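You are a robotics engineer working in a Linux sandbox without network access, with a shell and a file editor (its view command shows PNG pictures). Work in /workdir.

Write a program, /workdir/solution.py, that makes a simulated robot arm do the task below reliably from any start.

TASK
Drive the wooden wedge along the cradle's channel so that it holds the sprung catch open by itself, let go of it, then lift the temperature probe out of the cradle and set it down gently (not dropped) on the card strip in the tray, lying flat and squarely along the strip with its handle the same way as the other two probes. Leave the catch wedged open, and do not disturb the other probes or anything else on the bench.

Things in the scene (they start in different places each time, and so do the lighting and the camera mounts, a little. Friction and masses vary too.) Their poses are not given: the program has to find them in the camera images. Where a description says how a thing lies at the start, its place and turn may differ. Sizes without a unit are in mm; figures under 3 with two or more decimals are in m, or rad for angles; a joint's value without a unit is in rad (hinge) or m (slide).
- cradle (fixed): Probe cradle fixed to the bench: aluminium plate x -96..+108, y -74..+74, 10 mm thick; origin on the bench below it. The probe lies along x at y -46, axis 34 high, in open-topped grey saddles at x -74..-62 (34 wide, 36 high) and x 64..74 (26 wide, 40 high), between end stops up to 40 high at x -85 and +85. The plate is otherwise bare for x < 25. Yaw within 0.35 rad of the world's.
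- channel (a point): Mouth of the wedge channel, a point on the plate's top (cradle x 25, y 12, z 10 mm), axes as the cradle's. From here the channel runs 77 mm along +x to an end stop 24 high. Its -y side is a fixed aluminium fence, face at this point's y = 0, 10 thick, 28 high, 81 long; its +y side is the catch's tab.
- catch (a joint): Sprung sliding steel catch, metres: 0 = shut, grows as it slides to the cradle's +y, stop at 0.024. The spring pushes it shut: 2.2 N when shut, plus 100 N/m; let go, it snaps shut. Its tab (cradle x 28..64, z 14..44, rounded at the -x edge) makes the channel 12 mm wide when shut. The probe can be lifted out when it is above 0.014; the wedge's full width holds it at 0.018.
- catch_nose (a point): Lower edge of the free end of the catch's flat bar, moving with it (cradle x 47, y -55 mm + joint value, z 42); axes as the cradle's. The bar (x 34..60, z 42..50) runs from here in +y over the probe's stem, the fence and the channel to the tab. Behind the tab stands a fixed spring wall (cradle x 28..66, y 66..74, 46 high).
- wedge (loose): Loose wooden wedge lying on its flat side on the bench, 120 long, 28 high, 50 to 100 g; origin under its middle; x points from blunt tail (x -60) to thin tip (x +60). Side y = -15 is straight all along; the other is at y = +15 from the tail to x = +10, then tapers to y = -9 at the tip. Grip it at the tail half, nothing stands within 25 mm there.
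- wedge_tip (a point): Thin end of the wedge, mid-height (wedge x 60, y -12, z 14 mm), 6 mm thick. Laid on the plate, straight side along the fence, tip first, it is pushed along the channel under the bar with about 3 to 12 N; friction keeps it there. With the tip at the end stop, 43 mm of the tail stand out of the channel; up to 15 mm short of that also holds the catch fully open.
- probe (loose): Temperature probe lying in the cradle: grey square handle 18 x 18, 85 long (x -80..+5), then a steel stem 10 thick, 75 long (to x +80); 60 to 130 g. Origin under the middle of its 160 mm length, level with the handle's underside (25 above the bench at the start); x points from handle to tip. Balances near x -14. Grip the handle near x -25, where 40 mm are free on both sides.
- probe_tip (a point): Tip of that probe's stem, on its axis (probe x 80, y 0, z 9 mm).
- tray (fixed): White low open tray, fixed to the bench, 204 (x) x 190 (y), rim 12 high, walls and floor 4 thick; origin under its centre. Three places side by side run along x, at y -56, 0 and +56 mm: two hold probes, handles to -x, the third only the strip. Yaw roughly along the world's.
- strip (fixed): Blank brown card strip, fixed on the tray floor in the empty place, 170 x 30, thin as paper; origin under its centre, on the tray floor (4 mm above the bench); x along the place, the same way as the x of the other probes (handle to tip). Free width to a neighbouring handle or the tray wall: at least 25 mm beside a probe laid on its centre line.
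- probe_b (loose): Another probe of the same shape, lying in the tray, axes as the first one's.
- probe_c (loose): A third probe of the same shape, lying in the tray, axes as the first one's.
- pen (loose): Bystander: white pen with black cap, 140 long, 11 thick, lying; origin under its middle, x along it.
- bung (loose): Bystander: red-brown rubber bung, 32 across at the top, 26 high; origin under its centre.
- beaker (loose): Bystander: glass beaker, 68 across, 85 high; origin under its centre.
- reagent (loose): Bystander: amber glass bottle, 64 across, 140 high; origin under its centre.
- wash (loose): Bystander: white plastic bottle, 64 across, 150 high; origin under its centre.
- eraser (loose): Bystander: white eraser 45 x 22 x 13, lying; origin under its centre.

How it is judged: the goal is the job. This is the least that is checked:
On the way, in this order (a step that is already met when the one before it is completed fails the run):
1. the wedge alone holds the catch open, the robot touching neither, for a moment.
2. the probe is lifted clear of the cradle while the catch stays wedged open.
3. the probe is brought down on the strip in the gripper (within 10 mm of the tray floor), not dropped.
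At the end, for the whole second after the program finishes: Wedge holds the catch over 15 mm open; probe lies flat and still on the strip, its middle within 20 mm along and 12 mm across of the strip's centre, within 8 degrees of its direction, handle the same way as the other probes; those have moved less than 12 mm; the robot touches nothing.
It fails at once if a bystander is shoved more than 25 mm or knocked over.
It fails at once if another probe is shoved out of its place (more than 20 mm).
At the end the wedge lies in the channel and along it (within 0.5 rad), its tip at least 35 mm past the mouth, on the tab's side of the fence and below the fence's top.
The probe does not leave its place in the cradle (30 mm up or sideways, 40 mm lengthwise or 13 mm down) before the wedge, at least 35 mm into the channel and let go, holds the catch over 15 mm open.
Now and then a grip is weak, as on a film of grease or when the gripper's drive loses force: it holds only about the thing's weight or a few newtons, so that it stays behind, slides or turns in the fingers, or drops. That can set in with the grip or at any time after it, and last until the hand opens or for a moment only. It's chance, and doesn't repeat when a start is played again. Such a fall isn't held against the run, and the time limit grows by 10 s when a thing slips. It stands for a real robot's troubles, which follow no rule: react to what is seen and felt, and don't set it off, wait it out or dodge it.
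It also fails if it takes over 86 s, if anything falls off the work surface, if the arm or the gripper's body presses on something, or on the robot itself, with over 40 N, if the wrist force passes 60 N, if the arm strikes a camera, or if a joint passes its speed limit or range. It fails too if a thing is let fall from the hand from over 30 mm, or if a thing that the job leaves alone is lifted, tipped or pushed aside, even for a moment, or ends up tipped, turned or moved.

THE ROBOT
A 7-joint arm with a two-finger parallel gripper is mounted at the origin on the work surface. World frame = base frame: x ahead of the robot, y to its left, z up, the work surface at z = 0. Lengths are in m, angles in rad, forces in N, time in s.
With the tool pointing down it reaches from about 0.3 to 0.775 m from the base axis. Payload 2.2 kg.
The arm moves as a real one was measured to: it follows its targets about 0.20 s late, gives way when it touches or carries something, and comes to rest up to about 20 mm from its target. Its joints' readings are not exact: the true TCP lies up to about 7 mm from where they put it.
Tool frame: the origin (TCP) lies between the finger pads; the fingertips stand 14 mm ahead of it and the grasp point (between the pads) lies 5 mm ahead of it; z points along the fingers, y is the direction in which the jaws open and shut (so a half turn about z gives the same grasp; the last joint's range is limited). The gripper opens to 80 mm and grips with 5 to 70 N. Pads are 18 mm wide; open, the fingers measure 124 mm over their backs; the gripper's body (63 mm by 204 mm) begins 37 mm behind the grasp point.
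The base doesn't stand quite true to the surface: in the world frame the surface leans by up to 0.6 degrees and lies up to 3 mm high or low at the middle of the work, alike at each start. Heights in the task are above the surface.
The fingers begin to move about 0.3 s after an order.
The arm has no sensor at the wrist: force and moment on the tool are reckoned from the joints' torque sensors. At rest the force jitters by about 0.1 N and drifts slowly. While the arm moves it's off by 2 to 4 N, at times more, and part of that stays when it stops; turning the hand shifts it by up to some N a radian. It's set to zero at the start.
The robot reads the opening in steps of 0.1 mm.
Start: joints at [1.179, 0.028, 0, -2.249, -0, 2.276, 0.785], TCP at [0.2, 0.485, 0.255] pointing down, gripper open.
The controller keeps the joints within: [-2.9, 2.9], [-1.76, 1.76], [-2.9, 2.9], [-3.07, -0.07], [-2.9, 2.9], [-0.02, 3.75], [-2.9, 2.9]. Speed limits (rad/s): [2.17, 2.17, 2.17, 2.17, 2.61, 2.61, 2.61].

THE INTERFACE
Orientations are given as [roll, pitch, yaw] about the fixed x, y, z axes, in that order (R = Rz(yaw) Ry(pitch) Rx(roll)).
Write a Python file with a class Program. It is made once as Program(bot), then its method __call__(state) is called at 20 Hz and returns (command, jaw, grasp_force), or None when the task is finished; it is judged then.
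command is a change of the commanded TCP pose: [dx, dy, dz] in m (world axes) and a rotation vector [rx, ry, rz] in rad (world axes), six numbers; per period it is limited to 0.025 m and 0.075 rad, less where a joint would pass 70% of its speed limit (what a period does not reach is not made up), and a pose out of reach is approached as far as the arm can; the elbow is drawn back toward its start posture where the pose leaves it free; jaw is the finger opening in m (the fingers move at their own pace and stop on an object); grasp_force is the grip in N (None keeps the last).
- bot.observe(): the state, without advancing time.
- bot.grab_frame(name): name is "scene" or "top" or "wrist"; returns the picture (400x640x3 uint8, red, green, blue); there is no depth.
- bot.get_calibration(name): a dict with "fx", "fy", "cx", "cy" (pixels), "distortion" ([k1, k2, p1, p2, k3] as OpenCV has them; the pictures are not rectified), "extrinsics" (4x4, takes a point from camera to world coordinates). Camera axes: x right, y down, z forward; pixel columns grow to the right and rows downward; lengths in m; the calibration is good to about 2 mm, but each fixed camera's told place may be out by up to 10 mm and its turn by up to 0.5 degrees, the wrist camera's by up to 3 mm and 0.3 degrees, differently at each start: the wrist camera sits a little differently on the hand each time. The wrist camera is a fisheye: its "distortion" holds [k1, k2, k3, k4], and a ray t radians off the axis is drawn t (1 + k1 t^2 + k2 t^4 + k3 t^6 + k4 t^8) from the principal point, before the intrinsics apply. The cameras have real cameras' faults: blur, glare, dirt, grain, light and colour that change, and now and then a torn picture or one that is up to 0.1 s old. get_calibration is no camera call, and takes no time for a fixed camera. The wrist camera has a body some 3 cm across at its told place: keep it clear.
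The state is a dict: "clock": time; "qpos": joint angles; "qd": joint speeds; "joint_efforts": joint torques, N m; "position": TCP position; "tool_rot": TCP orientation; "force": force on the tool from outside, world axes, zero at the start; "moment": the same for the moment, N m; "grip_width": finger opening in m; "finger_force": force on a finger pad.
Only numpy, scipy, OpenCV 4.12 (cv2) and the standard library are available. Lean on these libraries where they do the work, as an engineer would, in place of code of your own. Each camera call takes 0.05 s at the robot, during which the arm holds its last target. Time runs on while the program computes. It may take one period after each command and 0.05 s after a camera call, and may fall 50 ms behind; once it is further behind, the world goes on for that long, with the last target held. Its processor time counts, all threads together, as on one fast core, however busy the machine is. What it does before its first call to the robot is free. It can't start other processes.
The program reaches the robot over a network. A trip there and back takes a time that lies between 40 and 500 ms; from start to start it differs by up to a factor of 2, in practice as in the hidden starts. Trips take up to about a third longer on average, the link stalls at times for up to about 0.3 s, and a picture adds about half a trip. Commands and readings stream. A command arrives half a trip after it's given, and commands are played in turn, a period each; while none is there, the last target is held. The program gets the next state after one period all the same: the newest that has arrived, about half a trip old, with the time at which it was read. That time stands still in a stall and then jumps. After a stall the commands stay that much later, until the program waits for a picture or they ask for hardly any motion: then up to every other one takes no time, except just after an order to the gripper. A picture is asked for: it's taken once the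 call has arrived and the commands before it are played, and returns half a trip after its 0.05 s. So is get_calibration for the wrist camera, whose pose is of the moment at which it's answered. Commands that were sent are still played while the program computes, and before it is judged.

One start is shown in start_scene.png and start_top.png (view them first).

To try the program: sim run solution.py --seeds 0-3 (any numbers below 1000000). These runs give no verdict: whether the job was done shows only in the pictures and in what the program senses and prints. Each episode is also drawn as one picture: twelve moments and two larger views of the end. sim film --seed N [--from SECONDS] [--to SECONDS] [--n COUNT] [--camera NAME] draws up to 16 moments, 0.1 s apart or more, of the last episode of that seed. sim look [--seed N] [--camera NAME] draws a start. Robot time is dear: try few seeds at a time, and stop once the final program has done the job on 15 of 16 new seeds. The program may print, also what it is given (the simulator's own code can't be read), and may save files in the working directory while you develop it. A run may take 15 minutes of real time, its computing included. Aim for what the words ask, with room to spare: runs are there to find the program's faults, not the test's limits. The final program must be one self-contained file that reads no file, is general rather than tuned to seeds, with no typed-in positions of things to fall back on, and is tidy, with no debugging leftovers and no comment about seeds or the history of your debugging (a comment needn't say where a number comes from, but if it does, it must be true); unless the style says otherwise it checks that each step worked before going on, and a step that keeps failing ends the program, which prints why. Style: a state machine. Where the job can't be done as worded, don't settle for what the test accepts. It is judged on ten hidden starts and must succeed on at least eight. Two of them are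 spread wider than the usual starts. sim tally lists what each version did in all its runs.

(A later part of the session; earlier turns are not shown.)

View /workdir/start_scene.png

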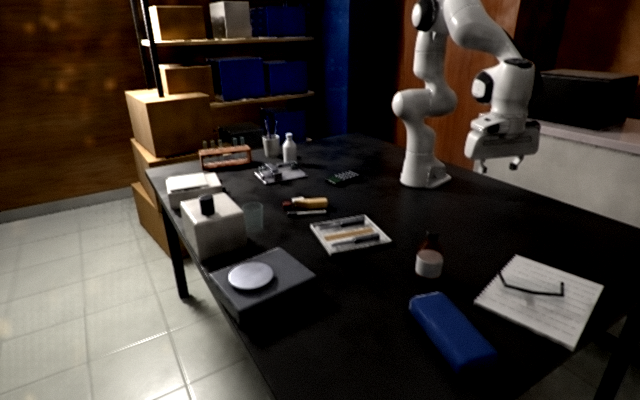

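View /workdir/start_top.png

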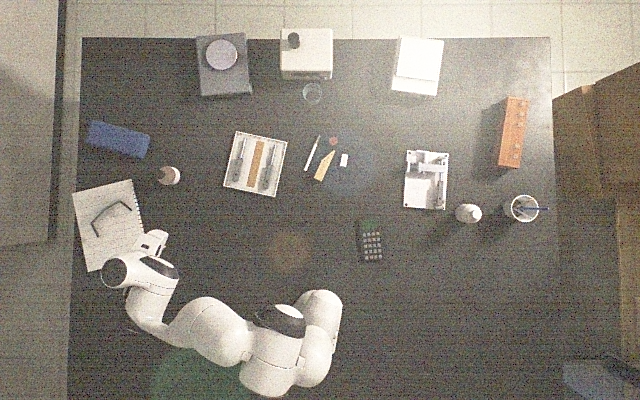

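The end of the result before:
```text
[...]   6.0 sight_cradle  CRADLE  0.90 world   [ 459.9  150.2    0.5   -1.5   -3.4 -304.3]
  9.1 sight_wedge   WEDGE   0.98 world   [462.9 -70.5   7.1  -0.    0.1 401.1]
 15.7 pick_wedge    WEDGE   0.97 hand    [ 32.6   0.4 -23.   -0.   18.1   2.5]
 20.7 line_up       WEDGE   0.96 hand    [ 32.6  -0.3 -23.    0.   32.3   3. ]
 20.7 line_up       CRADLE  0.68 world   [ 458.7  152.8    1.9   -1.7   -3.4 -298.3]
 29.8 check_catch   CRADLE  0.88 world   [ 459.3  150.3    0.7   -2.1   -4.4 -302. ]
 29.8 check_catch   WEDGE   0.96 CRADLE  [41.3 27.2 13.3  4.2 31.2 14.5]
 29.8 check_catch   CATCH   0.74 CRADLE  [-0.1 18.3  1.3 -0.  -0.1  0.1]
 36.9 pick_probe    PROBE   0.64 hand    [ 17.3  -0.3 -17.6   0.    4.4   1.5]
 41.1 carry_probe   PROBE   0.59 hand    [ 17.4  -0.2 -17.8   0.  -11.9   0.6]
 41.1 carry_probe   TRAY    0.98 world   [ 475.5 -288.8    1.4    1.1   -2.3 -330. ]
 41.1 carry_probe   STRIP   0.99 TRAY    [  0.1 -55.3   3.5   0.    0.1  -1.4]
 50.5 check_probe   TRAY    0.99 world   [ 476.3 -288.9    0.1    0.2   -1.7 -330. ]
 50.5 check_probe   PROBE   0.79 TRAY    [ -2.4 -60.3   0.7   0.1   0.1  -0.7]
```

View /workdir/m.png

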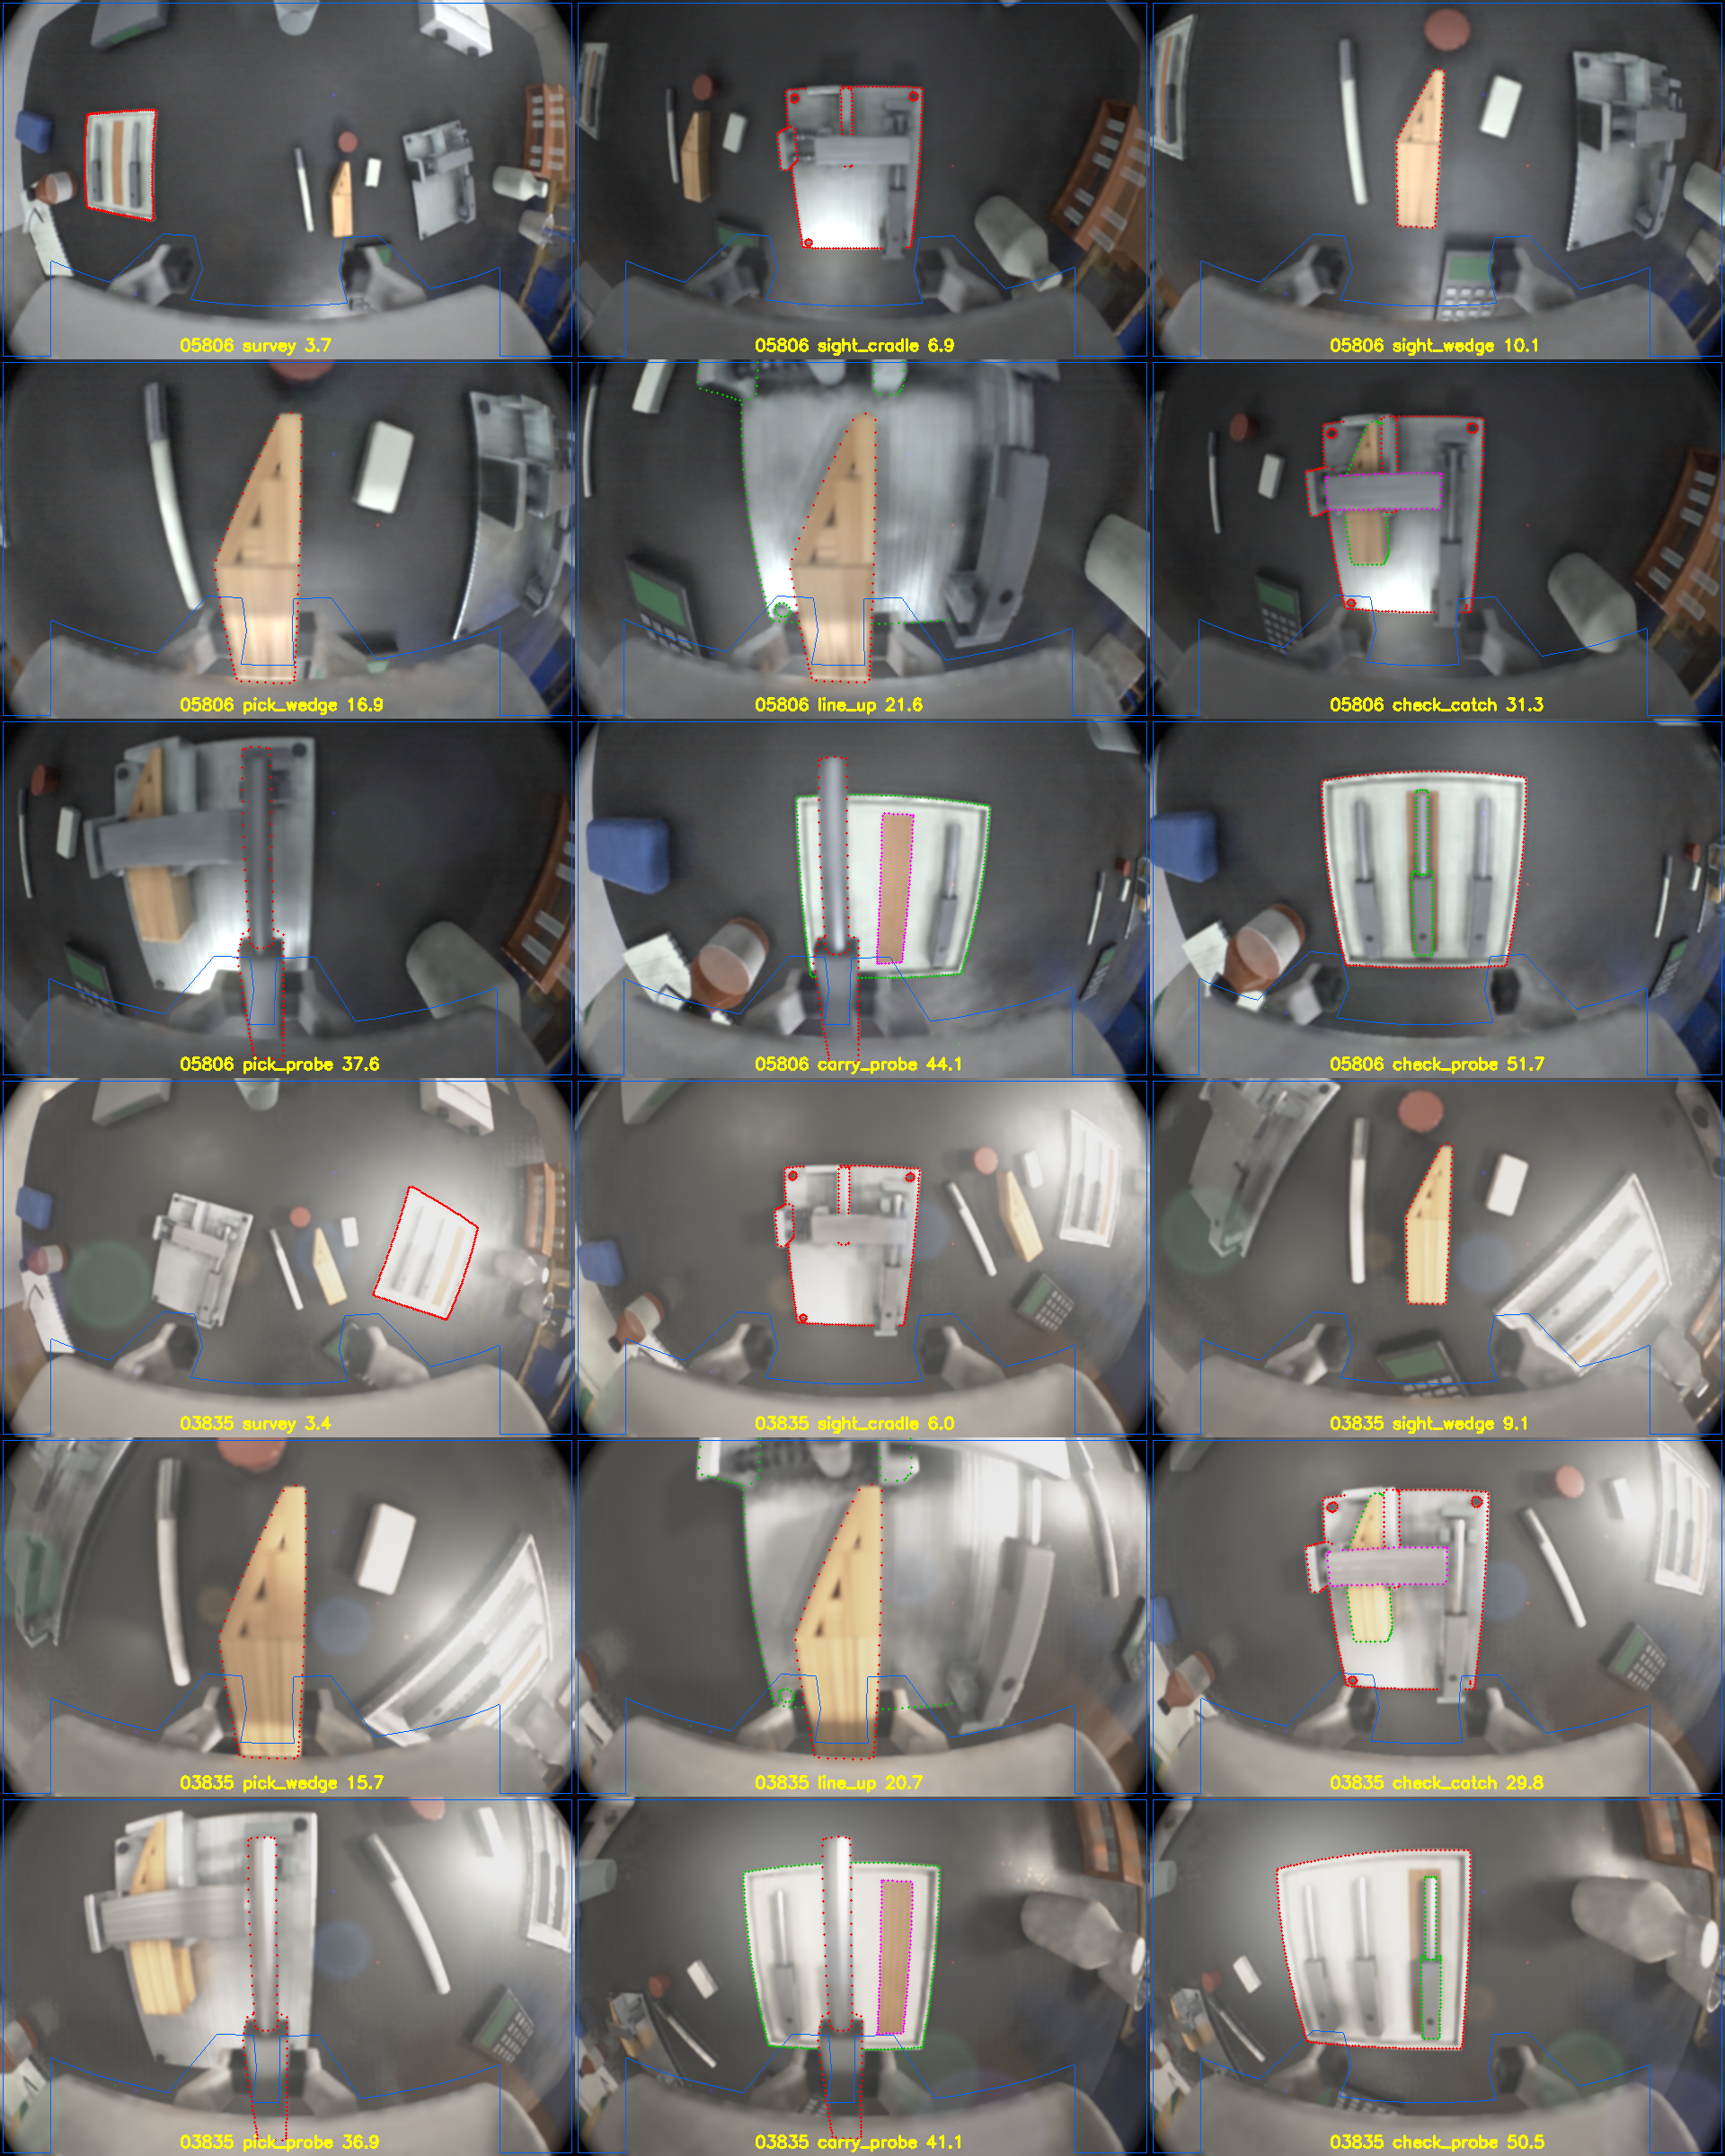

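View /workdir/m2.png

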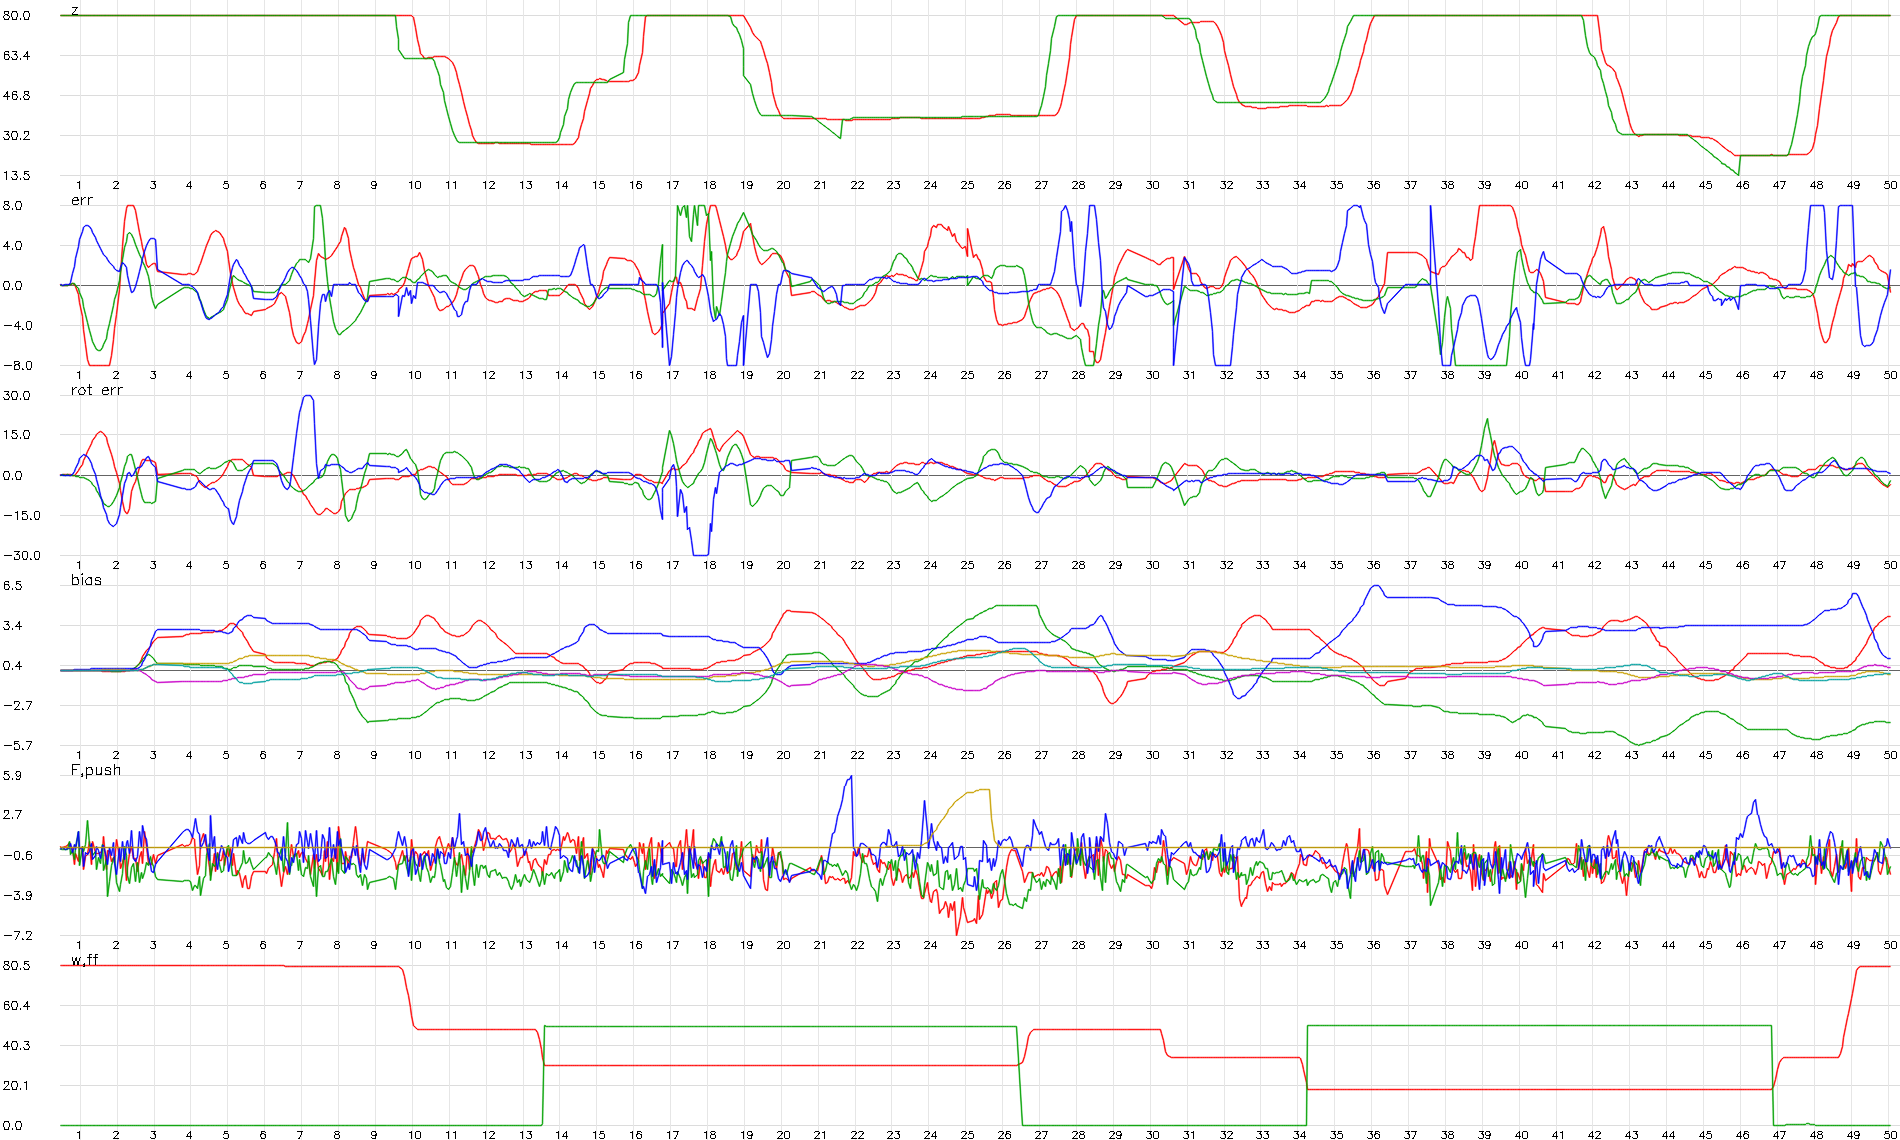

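```bash
cd /workdir; python3 - <<'E'
s=open('vision.py').read()
s=s.replace("displaced(np.eye(4), v * freedom)","displaced(np.eye(4), v[:6] * freedom)")
s=s.replace("            return np.sum((self.project(transform(placed(v), points)) - pixels) * normals, axis=1) - distance","            moved = self.project(transform(placed(v), points)) - pixels\n            return np.sum(moved * normals, axis=1) + v[6] - distance")
s=s.replace("values = np.zeros(6)","values = np.zeros(7)        # the pose's change, and how far blur swells the outline")
s=s.replace("box(34, 60, -55, 34, 42, 50), box(28, 64, 24, 36, 14, 44, used=False)]","\n    box(34, 60, -55, 34, 42, 50),                       # bar\n    box(28, 64, 24, 36, 14, 44, used=False)])           # tab").replace("# tab)","# tab")
s=s.replace("(19, y, -32)","(16, y, -32)")
open('vision.py','w').write(s)
s=open('arm.py').read()
s=s.replace("(trip + 0.2) / PERIOD","(trip + 0.3) / PERIOD").replace("gain = 0.8 /","gain = 0.6 /")
a=s.index("        unloaded = self.force[2]");b=s.index("                yield from self.relax(UP)")
s=s[:a]+'''        unloaded = self.steady_force[2]
        for _ in range(round(depth / (0.6 * MM))):
            yield self.track(shift(z=-0.6) @ self.reference, (UP,))
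            lag, load = -self.error()[2], self.force[2] - unloaded
            if self.fresh and (load > 4.5 or lag > 6 * MM or (load > 2 and lag > 1 * MM)):
'''+s[b:]
s=s.replace("deque(maxlen=4)","deque(maxlen=16)").replace("        self.force = np.mean(self.forces, axis=0)\n","        self.force = np.mean(list(self.forces)[-4:], axis=0)\n        self.steady_force = np.median(self.forces, axis=0)\n")
a=s.index("    def set_jaw")
s=s[:a]+'''    def set_jaw(self, opening):
        """Open or close the fingers and wait for them to stop; the arm gives way meanwhile."""
        self.jaw, before = opening, self.opening
        readings = deque(maxlen=3)
        for _ in range(round((self.trip + 1.5) / PERIOD)):
            yield self.track(self.reference, np.eye(3))
            if self.fresh and abs(self.opening - before) > 1 * MM:
                readings.append(self.opening)
            if len(readings) == 3 and np.ptp(readings) < 0.25 * MM:
                return
'''
open('arm.py','w').write(s)

s=open('task.py').read()
s=s.replace("GRIP_FORCE = 50.0","GRIP_FORCE = 65.0\nPIVOT_FORCE = 10.0                          # lets a thing turn between the pads")
s=s.replace("shift(-35, 0, 20)","shift(-33, 0, 20)").replace("shift(-20, 0, 18)","shift(-18, 0, 18)")
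s=s.replace("        self.arm.grip = GRIP_FORCE\n","").replace("        self.place = None ","        self.overview = None        # the bench before anything was moved\n        self.place = None ")
a=s.index("    def empty(");b=s.index("    # ---- states")
s=s[:a]+'''    def empty(self):
        return self.arm.opening < 3 * MM

    def on_surface(self, place):
        """The pose `place`, put level on the plate, tray floor or bench that is under it."""
        for fixture, model, floor in ((self.cradle, CRADLE, 10 * MM), (self.tray, TRAY, 4 * MM)):
            spot = relative(fixture, place)[:2, 3] / MM
            if cv2.pointPolygonTest(np.float32(model.outline), tuple(spot), False) > 0:
                return at_height(levelled(place), fixture[2, 3] + floor)
        return at_height(levelled(place), self.cradle[2, 3])

    def take(self, grip, place, resume):
        """Come down on a thing and close the fingers on it."""
        arm, goal = self.arm, levelled(place @ grip.tool @ DOWN) @ DOWN
        if abs(np.pi / 4 + np.arctan2(goal[1, 3], goal[0, 3]) - yaw_of(place)) > 2.8:
            raise StepFailed("it lies turned beyond the wrist's range", None)
        arm.jaw, arm.grip = grip.opening, GRIP_FORCE
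        yield from arm.move(shift(z=35) @ goal)
        yield from arm.settle(3 * MM)
        unloaded = arm.steady_force[2]
        yield from arm.move(goal, 0.045, lambda: arm.force[2] - unloaded > 7)
        yield from arm.settle(1.5 * MM, patience=1.3)
        if arm.tool[2, 3] - goal[2, 3] > 6 * MM:
            yield from arm.move(shift(z=50) @ goal)
            raise StepFailed("the fingers came down on something", resume)
        yield from arm.set_jaw(0.0)
        width = arm.opening
        if abs(width - grip.width) > 3 * MM:
            yield from self.let_go(grip)
            raise StepFailed(f"the fingers closed to {width / MM:.0f} mm", resume)
        yield from arm.relax(goal[:3, 1])
        self.held = relative(arm.tool, place)
        self.held[1, 3] = 0.0

    def let_go(self, grip):
        yield from self.arm.set_jaw(grip.opening)
        yield from self.arm.move(shift(z=45) @ self.arm.reference, 0.06)

    def check_hold(self, view, grip):
        """Measure how the gripped thing has slid or swung; returns whether it was seen."""
        if self.empty():
            return False
        fit = view.fit(grip.model, view.tool @ self.held, HELD, reaches=(14, 8, 4, 3))
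        if fit.support < grip.support + 0.15:
            swung = (view.tool @ shift(z=5) @ pose(pitch=-swing) @ shift(z=-5) @ np.linalg.inv(grip.tool)
                     for swing in np.arange(-0.4, 1.7, 0.2))
            other = best(view.fit(grip.model, guess, HELD, reaches=(20, 10, 4, 3)) for guess in swung)
            if other.support > fit.support + 0.1:
                fit = other
        if fit.support < grip.support:
            return False
        self.held = relative(view.tool, fit.pose)
        return True

    def wedge_held_well(self):
        """Whether the wedge can be driven home as it sits in the fingers."""
        x, _, z = np.linalg.inv(self.held)[:3, 3] / MM
        return -55 < x < -27 and 14 < z < 31 and abs(pitch_of(DOWN @ self.held)) < 0.2

    def set_down(self, grip, place):
        """Lay the gripped thing flat at `place`; returns whether it was felt to arrive."""
        arm, swing = self.arm, pitch_of(DOWN @ self.held)
        slope = swing if swing > 0.55 else 0.0      # a lesser swing is undone by tilting the hand
        tip = shift(x=np.max(grip.model.outline))

        def hand(angle):
            return levelled(place) @ tip @ pose(pitch=angle) @ np.linalg.inv(self.held @ tip)

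        yield from arm.move(shift(z=7) @ hand(slope), 0.05)
        yield from arm.settle(1.5 * MM, patience=1.3)
        if self.empty() or not (yield from arm.touch_down(30 * MM)):
            return False
        if slope:       # it stands on its tip: let it turn in the fingers while the tail comes down
            arm.grip = PIVOT_FORCE
            for angle in np.linspace(slope, 0, 40):
                yield arm.track(pose(*difference(hand(angle), arm.reference)[:3]) @ arm.reference, (UP,))
            yield from arm.hold(arm.trip + 0.4, (UP,))
        return not self.empty()

    def refit_cradle(self, view, catch, wedge):
        """Update the cradle's pose, since the arm's errors change from place to place."""
        hiding = [(PROBE, self.cradle @ PROBE_SEAT), (CATCH, self.cradle @ catch), (WEDGE, wedge)]
        fit = view.fit(CRADLE, self.cradle, KNOWN, hiding)
        if fit.support > 0.4:
            self.cradle = fit.pose

    def locate_wedge(self, view, distance):
        hiding = [(CRADLE, self.cradle), (CATCH, self.cradle @ CATCH_OPEN)]
        guesses = [self.wedge, *view.search(WEDGE, self.on_surface(self.wedge), distance, np.pi, 4)]
        return best(view.fit(WEDGE, self.on_surface(guess), LYING, hiding) for guess in guesses)

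    def wedge_in_channel(self):
        x, y, _ = relative(self.cradle, self.wedge @ shift(60, -12))[:3, 3] / MM
        return 27 < x < 110 and 10 < y < 28 and abs(yaw_of(relative(self.cradle, self.wedge))) < 0.3

'''+s[b:]
s=s.replace("        view = yield from self.look()\n        grid =","        view = self.overview = yield from self.look()\n        grid =")
a=s.index("    def sight_wedge")
s=s[:a]+'''    def find_wedge(self):
        """Look widely for a wedge that is not where it was."""
        self.arm.jaw = 0.08
        yield from self.travel(pose(*self.wedge[:2, 3], SEARCH_HEIGHT) @ DOWN)
        fit = self.locate_wedge((yield from self.look()), 0.22)
        if fit.support < 0.5:
            raise StepFailed("no wedge is seen lying flat", self.find_wedge)
        self.wedge = fit.pose
        return self.sight_wedge

    def sight_wedge(self):
        """Measure the wedge's pose from just above it."""
        heading = np.arctan(np.tan(yaw_of(self.wedge)))
        yield from self.travel(pose(*self.wedge[:3, 3], yaw=heading) @ shift(-33, 0, 120) @ DOWN)
        fit = self.locate_wedge((yield from self.look()), 0.05)
        if fit.support < 0.65:
            raise StepFailed("the wedge is not lying flat where it was expected", self.find_wedge)
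        self.wedge = fit.pose
        return self.regrip_wedge if self.wedge_in_channel() else self.pick_wedge

    def pick_wedge(self):
        """Grip the wedge, raise it a little and see that it came along."""
        yield from self.take(WEDGE_GRIP, self.wedge, self.sight_wedge)
        lying = self.arm.reference
        yield from self.arm.move(shift(z=22) @ lying, 0.05)
        view = yield from self.look()
        if not (self.check_hold(view, WEDGE_GRIP) and self.wedge_held_well()):
            if not self.empty():
                yield from self.arm.move(lying, 0.04)
                yield from self.arm.hold(0.3)
            yield from self.let_go(WEDGE_GRIP)
            raise StepFailed("the wedge slipped", self.sight_wedge)
        # The fingers centre the wedge, so a sideways offset is an error of the camera's mount.
        correction = pose(y=-np.clip(self.held[1, 3], -4 * MM, 4 * MM))
        self.mount, self.held = correction @ self.mount, correction @ self.held
        self.cradle = self.cradle @ DOWN @ correction @ DOWN
        return self.carry_wedge

    def carry_wedge(self):
        goal = shift(z=55) @ levelled(self.cradle @ WEDGE_AT_MOUTH) @ WEDGE_GRIP.tool
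        yield from self.travel(goal, self.empty)
        self.wedge = self.arm.tool @ self.held
        if self.empty():
            raise StepFailed("the wedge fell", self.find_wedge)
        return self.line_up

    def line_up(self):
        """Aim the tip at the channel's mouth, seeing both in one picture, and feel for the plate."""
        view = yield from self.look()
        seen = self.check_hold(view, WEDGE_GRIP)
        self.wedge = view.tool @ self.held
        if self.empty():
            raise StepFailed("the wedge fell", self.find_wedge)
        if not seen:
            raise StepFailed("the wedge is not seen in the hand", self.line_up)
        self.refit_cradle(view, np.eye(4), self.wedge)
        if not self.wedge_held_well():
            self.wedge = self.cradle @ shift(x=-8) @ WEDGE_AT_MOUTH
            yield from self.set_down(WEDGE_GRIP, self.wedge)
            yield from self.let_go(WEDGE_GRIP)
            raise StepFailed("the wedge shifted in the fingers", self.sight_wedge)
        if not (yield from self.set_down(WEDGE_GRIP, self.cradle @ WEDGE_AT_MOUTH)):
            yield from self.arm.move(shift(z=45) @ self.arm.reference, 0.06)
            raise StepFailed("the wedge was not felt to reach the plate", self.line_up)
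        yield from self.arm.move(shift(z=1) @ self.arm.reference)
        yield from self.arm.settle(1.2 * MM, patience=1.5)
        return self.drive_wedge

    def regrip_wedge(self):
        """Take hold again of a wedge that is only part of the way in."""
        yield from self.take(WEDGE_GRIP, self.wedge, self.sight_wedge)
        return self.drive_wedge

    def drive_wedge(self):
        """Push the wedge along the channel, with as much thrust as it needs, and let go."""
        arm, along = self.arm, self.cradle[:3, 0]
        start, unloaded = arm.reference, arm.steady_force @ along
        stroke = difference(self.cradle @ WEDGE_HOME, start @ self.held)[:3]
        stroke[2] = along[2] * (stroke @ along)
        count = round(np.linalg.norm(stroke) / DRIVE_SPEED / PERIOD) + 1
        thrust = 0.0
        for i in range(count + round(2.5 / PERIOD)):
            thrust = np.clip(thrust + 1000 * PERIOD * (arm.error()[:3] @ along) * arm.fresh, 0, 18)
            arm.push = thrust * along
            yield arm.track(pose(*stroke * min(1, i / count)) @ start, (along,))
            left = (stroke - difference(arm.tool, start)[:3]) @ along
            load, at_mouth = unloaded - arm.force @ along, left > 60 * MM
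            slid = arm.opening < WEDGE_GRIP.width - 2 * MM
            if left < 4 * MM or slid or load > (10 if at_mouth else 24):
                break
        yield from arm.relax(along)
        if at_mouth and not slid:
            yield from arm.move(pose(*along * (left - 88 * MM)) @ arm.reference, 0.04)
            yield from arm.move(shift(z=12) @ arm.reference, 0.04)
            raise StepFailed("the tip caught at the channel's mouth", self.line_up)
        self.wedge = arm.tool @ self.held
        yield from self.let_go(WEDGE_GRIP)
        return self.check_catch

    def check_catch(self):
        """With the hand away, see that the wedge is home and holds the catch open."""
        yield from self.travel(levelled(self.cradle) @ shift(0, -20, 140) @ DOWN)
        view = yield from self.look()
        self.refit_cradle(view, CATCH_OPEN, self.wedge)
        wedge = self.locate_wedge(view, 0.1)
        if wedge.support < 0.5:
            raise StepFailed("the wedge is not seen on the cradle", self.sight_wedge)
        self.wedge = wedge.pose
        if not self.wedge_in_channel():
            raise StepFailed("the wedge is not in the channel", self.sight_wedge)
        short = relative(self.wedge, self.cradle @ WEDGE_HOME)[0, 3]
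        if short > 9 * MM:
            raise StepFailed(f"the wedge is {short / MM:.0f} mm short of home", self.regrip_wedge)
        catch = view.fit(CATCH, self.cradle @ CATCH_OPEN, KNOWN, reaches=(6, 3))
        if catch.support > 0.6 and relative(self.cradle, catch.pose)[1, 3] < 15 * MM:
            raise StepFailed("the catch is not fully open", self.regrip_wedge)
        self.probe = self.cradle @ PROBE_SEAT
        return self.pick_probe

    def find_probe(self):
        """Look widely for a fallen probe: a match that was not there in the overview."""
        self.arm.jaw = 0.08
        yield from self.travel(pose(*self.probe[:2, 3], SEARCH_HEIGHT) @ DOWN)
        view = yield from self.look()
        fits = []
        for guess in view.search(PROBE, self.on_surface(self.probe), 0.18, np.pi, 14):
            now = view.fit(PROBE, self.on_surface(guess), FALLEN, reaches=(5, 3, 3))
            on_cradle = np.linalg.norm(difference(now.pose, self.cradle @ PROBE_SEAT)[:2]) < 0.02
            before = 0.3 if on_cradle else self.overview.fit(PROBE, now.pose, KNOWN, reaches=(3,)).support
            fits.append(Fit(now.pose, now.support - 0.7 * before))
        if best(fits).support < 0.1:
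            raise StepFailed("the probe is not to be seen", self.find_probe)
        self.probe = best(fits).pose
        return self.sight_probe

    def sight_probe(self):
        """Measure the pose of a probe that has slipped, from just above it."""
        heading = np.arctan(np.tan(yaw_of(self.probe)))
        yield from self.travel(pose(*self.probe[:3, 3], yaw=heading) @ shift(-25, 0, 130) @ DOWN)
        view = yield from self.look()
        guesses = [self.probe, *view.search(PROBE, self.probe, 0.035, np.pi, 5)]
        fit = best(view.fit(PROBE, guess, FALLEN, reaches=(8, 5, 3, 3)) for guess in guesses)
        if fit.support < 0.4:
            raise StepFailed("the probe is not where it was expected", self.find_probe)
        self.probe = at_height(fit.pose, max(fit.pose[2, 3], self.on_surface(fit.pose)[2, 3]))
        seat = self.cradle @ PROBE_SEAT
        if np.all(np.abs(difference(self.probe, seat) * LEVER) < 7 * MM):
            self.probe = seat
        return self.pick_probe

    def pick_probe(self):
        """Grip the probe's handle and lift it straight out."""
        arm = self.arm
        yield from self.take(PROBE_GRIP, self.probe, self.sight_probe)
        lying, unloaded = arm.reference, arm.steady_force[2]

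        def snagged():
            return unloaded - arm.force[2] > 10

        free = yield from arm.move(shift(z=35) @ lying, 0.03, lambda: snagged() or self.empty())
        if free:
            yield from arm.hold(arm.trip + 0.2)
        if self.empty():
            yield from self.let_go(PROBE_GRIP)
            raise StepFailed("the probe stayed behind", self.sight_probe)
        if not free or snagged():
            yield from arm.move(lying, 0.04)
            yield from self.let_go(PROBE_GRIP)
            raise StepFailed("something holds the probe down", self.check_catch)
        return self.carry_probe

    def carry_probe(self):
        """Bring the probe over the tray and find the strip there."""
        yield from self.travel(levelled(self.tray @ self.place) @ shift(0, 35, 160) @ DOWN, self.empty)
        view = None if self.empty() else (yield from self.look())
        self.probe = self.arm.tool @ self.held
        if self.empty():
            raise StepFailed("the probe fell", self.find_probe)
        hiding = [(PROBE, self.probe)]
        guesses = [self.tray, *view.search(TRAY, self.tray, 0.04, 0.15, 1)]
        tray = best(view.fit(TRAY, guess, LYING, hiding) for guess in guesses)
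        strip = best(view.fit(STRIP, tray.pose @ place, KNOWN, hiding, (4, 3)) for place in PLACES)
        if tray.support < 0.5 or strip.support < 0.4:
            raise StepFailed("the strip in the tray is unclear", self.carry_probe)
        self.tray = tray.pose
        self.place = min(PLACES, key=lambda place: abs(relative(self.tray @ place, strip.pose)[1, 3]))
        self.check_hold(view, PROBE_GRIP)
        return self.lay_probe

    def lay_probe(self):
        """Line the probe up with the strip from close by, bring it down by feel and let go."""
        arm, strip = self.arm, self.tray @ self.place
        yield from arm.move(shift(z=32) @ levelled(strip) @ np.linalg.inv(self.held), 0.12, self.empty)
        view = yield from self.look()
        self.check_hold(view, PROBE_GRIP)
        close = view.fit(STRIP, strip, KNOWN, [(PROBE, view.tool @ self.held)])
        if close.support > 0.5:
            strip = strip @ pose(y=relative(strip, close.pose)[1, 3])
        self.probe = strip
        if self.empty() or not (yield from self.set_down(PROBE_GRIP, strip)):
            yield from arm.move(shift(z=45) @ arm.reference, 0.06)
            raise StepFailed("the probe did not reach the strip in the hand",
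                             self.find_probe if self.empty() else self.carry_probe)
        yield from self.let_go(PROBE_GRIP)
        return self.check_probe

    def check_probe(self):
        """See that the probe lies squarely on the strip."""
        yield from self.travel(levelled(self.tray @ self.place) @ shift(-20, 0, 140) @ DOWN)
        view = yield from self.look()
        strip = view.fit(TRAY, self.tray, KNOWN).pose @ self.place
        guesses = [strip, *view.search(PROBE, strip, 0.03, 0.4, 2)]
        fit = best(view.fit(PROBE, guess, LYING, reaches=(6, 3, 3)) for guess in guesses)
        if fit.support < 0.35:
            raise StepFailed("the probe is not seen on the strip", self.check_probe)
        self.probe, off = fit.pose, relative(strip, fit.pose)
        if abs(off[0, 3]) > 13 * MM or abs(off[1, 3]) > 8 * MM or abs(yaw_of(off)) > np.radians(5):
            raise StepFailed("the probe lies askew", self.sight_probe)
        return None
'''
s=s.replace('"model tool width opening")','"model tool width opening support")').replace("48 * MM)","48 * MM, 0.6)").replace("34 * MM)","34 * MM, 0.4)")
s=s.replace("its width, the opening around it.","its width, the opening around it,\n# and the least support of a fit that counts as seeing it in the hand.")
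s=s.replace("GRIP_FORCE = 65","SEARCH_HEIGHT = 0.25\nDRIVE_SPEED = 0.03\nGRIP_FORCE = 65")
s=s.replace('''        view = yield from self.look()
        seen = self.check_hold(view, WEDGE_GRIP)''','''        view = yield from self.look()
        seen = self.check_hold(view, WEDGE_GRIP)''').replace("goal = shift(z=55) @","goal = shift(z=45) @")
open('task.py','w').write(s)
s=open('arm.py').read()
s=s.replace("speed=0.22, free=(), until","speed=0.22, until").replace("change * share), free)","change * share))")
open('arm.py','w').write(s)
E
sh mk.sh; sim run dev.py --seeds 6-9 | tee o.txt; python3 show.py $(grep -oP 'id \K\d+' o.txt) sight_wedge pick_wedge line_up check_catch lay_probe check_probe
```

View /workdir/m.png

```text
seed 6: ran (85.15 s, 1.47 s of it while the program computed)
  peaks (forces smoothed over 0.04 s; joint_speed as a share of its limit): {'wrist_N': 11.5, 'joint_speed': 0.46}
  printed:
    id 46647 trip 0.15
    check_probe: the probe lies askew; going back to sight_probe
    pick_probe: the fingers closed to 0 mm; going back to sight_probe
    pick_probe: the fingers closed to 0 mm; going back to sight_probe
    pick_probe: the fingers closed to 0 mm; going back to sight_probe
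    giving up in pick_probe: the fingers closed to 0 mm
    survey@0.3 sight_cradle@3.7 sight_wedge@6.8 pick_wedge@10.0 carry_wedge@15.8 line_up@18.9 drive_wedge@24.1 check_catch@29.4 pick_probe@31.7 carry_probe@38.0 lay_probe@42.4 check_probe@49.3 sight_probe@51.2 pick_probe@52.7 sight_probe@58.5 pick_probe@60.2 sight_probe@66.9 pick_probe@68.8 sight_probe@75.5 pick_probe@77.1
seed 7: ran (53.96 s, 0.84 s of it while the program computed)
  peaks (forces smoothed over 0.04 s; joint_speed as a share of its limit): {'wrist_N': 4.94, 'joint_speed': 0.37}
  printed:
    id 78077 trip 0.16
    done: the catch is wedged open and the probe lies on the strip
    survey@0.4 sight_cradle@3.5 sight_wedge@6.5 pick_wedge@9.6 carry_wedge@15.9 line_up@19.0 drive_wedge@23.7 check_catch@28.9 pick_probe@30.9 carry_probe@37.4 lay_probe@43.7 check_probe@50.6
seed 8: ran (55.48 s, 0.88 s of it while the program computed)
  peaks (forces smoothed over 0.04 s; joint_speed as a share of its limit): {'wrist_N': 5.3, 'joint_speed': 0.36}
  printed:
    id 99562 trip 0.28
    done: the catch is wedged open and the probe lies on the strip
    survey@0.6 sight_cradle@4.0 sight_wedge@7.0 pick_wedge@10.5 carry_wedge@17.0 line_up@20.5 drive_wedge@25.2 check_catch@30.7 pick_probe@32.8 carry_probe@39.6 lay_probe@45.1 check_probe@51.9
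seed 9: ran (51.58 s, 0.75 s of it while the program computed)
  peaks (forces smoothed over 0.04 s; joint_speed as a share of its limit): {'wrist_N': 19.16, 'joint_speed': 0.38}
  printed:
    id 06344 trip 0.17
    drive_wedge: the tip caught at the channel's mouth; going back to line_up
    drive_wedge: the tip caught at the channel's mouth; going back to line_up
    drive_wedge: the tip caught at the channel's mouth; going back to line_up
    giving up in drive_wedge: the tip caught at the channel's mouth
    survey@0.4 sight_cradle@3.4 sight_wedge@6.6 pick_wedge@9.9 carry_wedge@15.9 line_up@19.8 drive_wedge@24.3 line_up@27.3 drive_wedge@32.6 line_up@35.6 drive_wedge@40.1 line_up@42.9 drive_wedge@47.3
seed 6 drawn, picture: /workdir/pics/film_17_6.png
seed 7 drawn, picture: /workdir/pics/film_17_7.png
seed 8 drawn, picture: /workdir/pics/film_17_8.png
seed 9 drawn, picture: /workdir/pics/film_17_9.png
4 run
46647
 10.0 sight_wedge   WEDGE   0.98 world   [484.9  78.2   4.9  -0.    0.1 288.3]
 15.8 pick_wedge    WEDGE   0.85 hand    [ 29.5  -0.2 -20.3  -1.9  32.1   1.8]
 20.1 line_up       WEDGE   0.89 hand    [ 28.9  -0.2 -20.1  -1.9  59.5   4.3]
 20.1 line_up       CRADLE  0.80 world   [611.6 289.5   4.8  -1.7  -3.  -97.8]
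 31.7 check_catch   CRADLE  0.92 world   [ 612.6  288.3    3.3   -1.9   -4.1 -104.1]
 31.7 check_catch   WEDGE   0.93 CRADLE  [40.5 28.2 10.2  1.7  4.2 26.5]
 31.7 check_catch   CATCH   0.78 CRADLE  [-0.8 17.8  0.4  0.1 -0.   0.6]
 44.5 lay_probe     PROBE   0.79 hand    [ 13.5  -0.7 -17.   -2.5 -16.7  -1.5]
 44.5 lay_probe     STRIP   0.99 TRAY    [  0.4 -52.1   3.7  -0.    0.    1.9]
 51.2 check_probe   TRAY    1.00 world   [ 591.4 -164.2    3.6   -2.1    0.  -135.1]
 51.2 check_probe   PROBE   0.70 TRAY    [  4.2 -79.3   3.5   2.    0.1  -4.5]
78077
  9.6 sight_wedge   WEDGE   0.98 world   [539.2  -0.3   4.6  -0.    0.  136.3]
 15.9 pick_wedge    WEDGE   0.88 hand    [ 29.6   1.5 -20.4  -0.8  19.9   3.3]
 20.2 line_up       WEDGE   0.93 hand    [ 28.2   0.2 -21.   -0.8  34.3   5.7]
 20.2 line_up       CRADLE  0.77 world   [ 490.3 -291.2    3.9   -2.2   -1.4 -201.9]
 30.9 check_catch   CRADLE  0.88 world   [ 489.6 -292.8    1.4   -2.7   -1.5 -205.8]
 30.9 check_catch   WEDGE   0.97 CRADLE  [38.6 29.  10.   2.5  1.8 23.1]
 30.9 check_catch   CATCH   0.70 CRADLE  [ 0.7 18.7  0.8 -0.   0.   0.3]
 45.4 lay_probe     PROBE   0.68 hand    [ 16.6   0.8 -17.6  -5.6 -66.   -3.4]
 45.4 lay_probe     STRIP   0.99 TRAY    [-1.7  1.4  3.3 -0.   0.   2.5]
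 52.5 check_probe   TRAY    1.00 world   [535.  381.6   4.6   0.   -2.7 209.7]
 52.5 check_probe   PROBE   0.59 TRAY    [ 3.5 -0.1  5.8  0.1  0.   9.5]
99562
 10.5 sight_wedge   WEDGE   1.00 world   [ 488.9 -115.3    3.2   -0.3    0.1 -475.8]
 17.0 pick_wedge    WEDGE   0.97 hand    [ 28.8   1.  -18.3  -0.4  13.9  -2.3]
 21.9 line_up       WEDGE   0.92 hand    [ 28.2  -0.1 -18.6  -0.4  15.5  -0.9]
 21.9 line_up       CRADLE  0.74 world   [515.5 245.9   4.7  -0.3  -3.7 188. ]
 32.8 check_catch   CRADLE  0.87 world   [515.9 243.6   2.6  -0.6  -4.7 186.1]
 32.8 check_catch   WEDGE   0.92 CRADLE  [41.  28.7  9.9  0.9  4.7 13.8]
 32.8 check_catch   CATCH   0.72 CRADLE  [-0.4 17.3  0.2  0.1 -0.  -0.2]
 47.4 lay_probe     PROBE   0.56 hand    [ 17.1   0.6 -18.1  -3.   37.4  -0.8]
 47.4 lay_probe     STRIP   0.99 TRAY    [ -1.3 -51.3   3.4  -0.    0.1   1.9]
 54.0 check_probe   TRAY    0.94 world   [ 523.5 -377.6    3.    -1.8    0.7 -110.6]
 54.0 check_probe   PROBE   0.75 TRAY    [  0.6 -58.4   7.5   0.    0.5  -9.1]
06344
  9.9 sight_wedge   WEDGE   0.98 world   [626.1  21.7   5.1  -0.   -0.  555.2]
 15.9 pick_wedge    WEDGE   0.73 hand    [ 31.1   0.5 -22.5  -0.   24.8   2.7]
 21.3 line_up       WEDGE   0.78 hand    [ 30.8   0.  -23.4  -0.3  42.8   4.5]
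 21.3 line_up       CRADLE  0.76 world   [ 474.3 -357.7    3.7   -2.7   -1.2  182.2]
 28.6 line_up       WEDGE   0.91 hand    [ 30.4  -0.2 -23.4  -0.3  58.9   7.1]
 28.6 line_up       CRADLE  0.66 world   [ 474.  -356.3    3.    -2.8   -0.9  182.9]
 36.8 line_up       WEDGE   0.89 hand    [ 30.4  -0.3 -23.3  -0.3  56.5   9.2]
 36.8 line_up       CRADLE  0.69 world   [ 475.  -356.2    2.9   -3.2   -0.8  184.5]
 43.8 line_up       WEDGE   0.97 hand    [ 30.5  -0.3 -23.3  -0.2  47.6  11. ]
 43.8 line_up       CRADLE  0.68 world   [ 474.6 -355.3    2.3   -3.6   -0.7  188.4]
```

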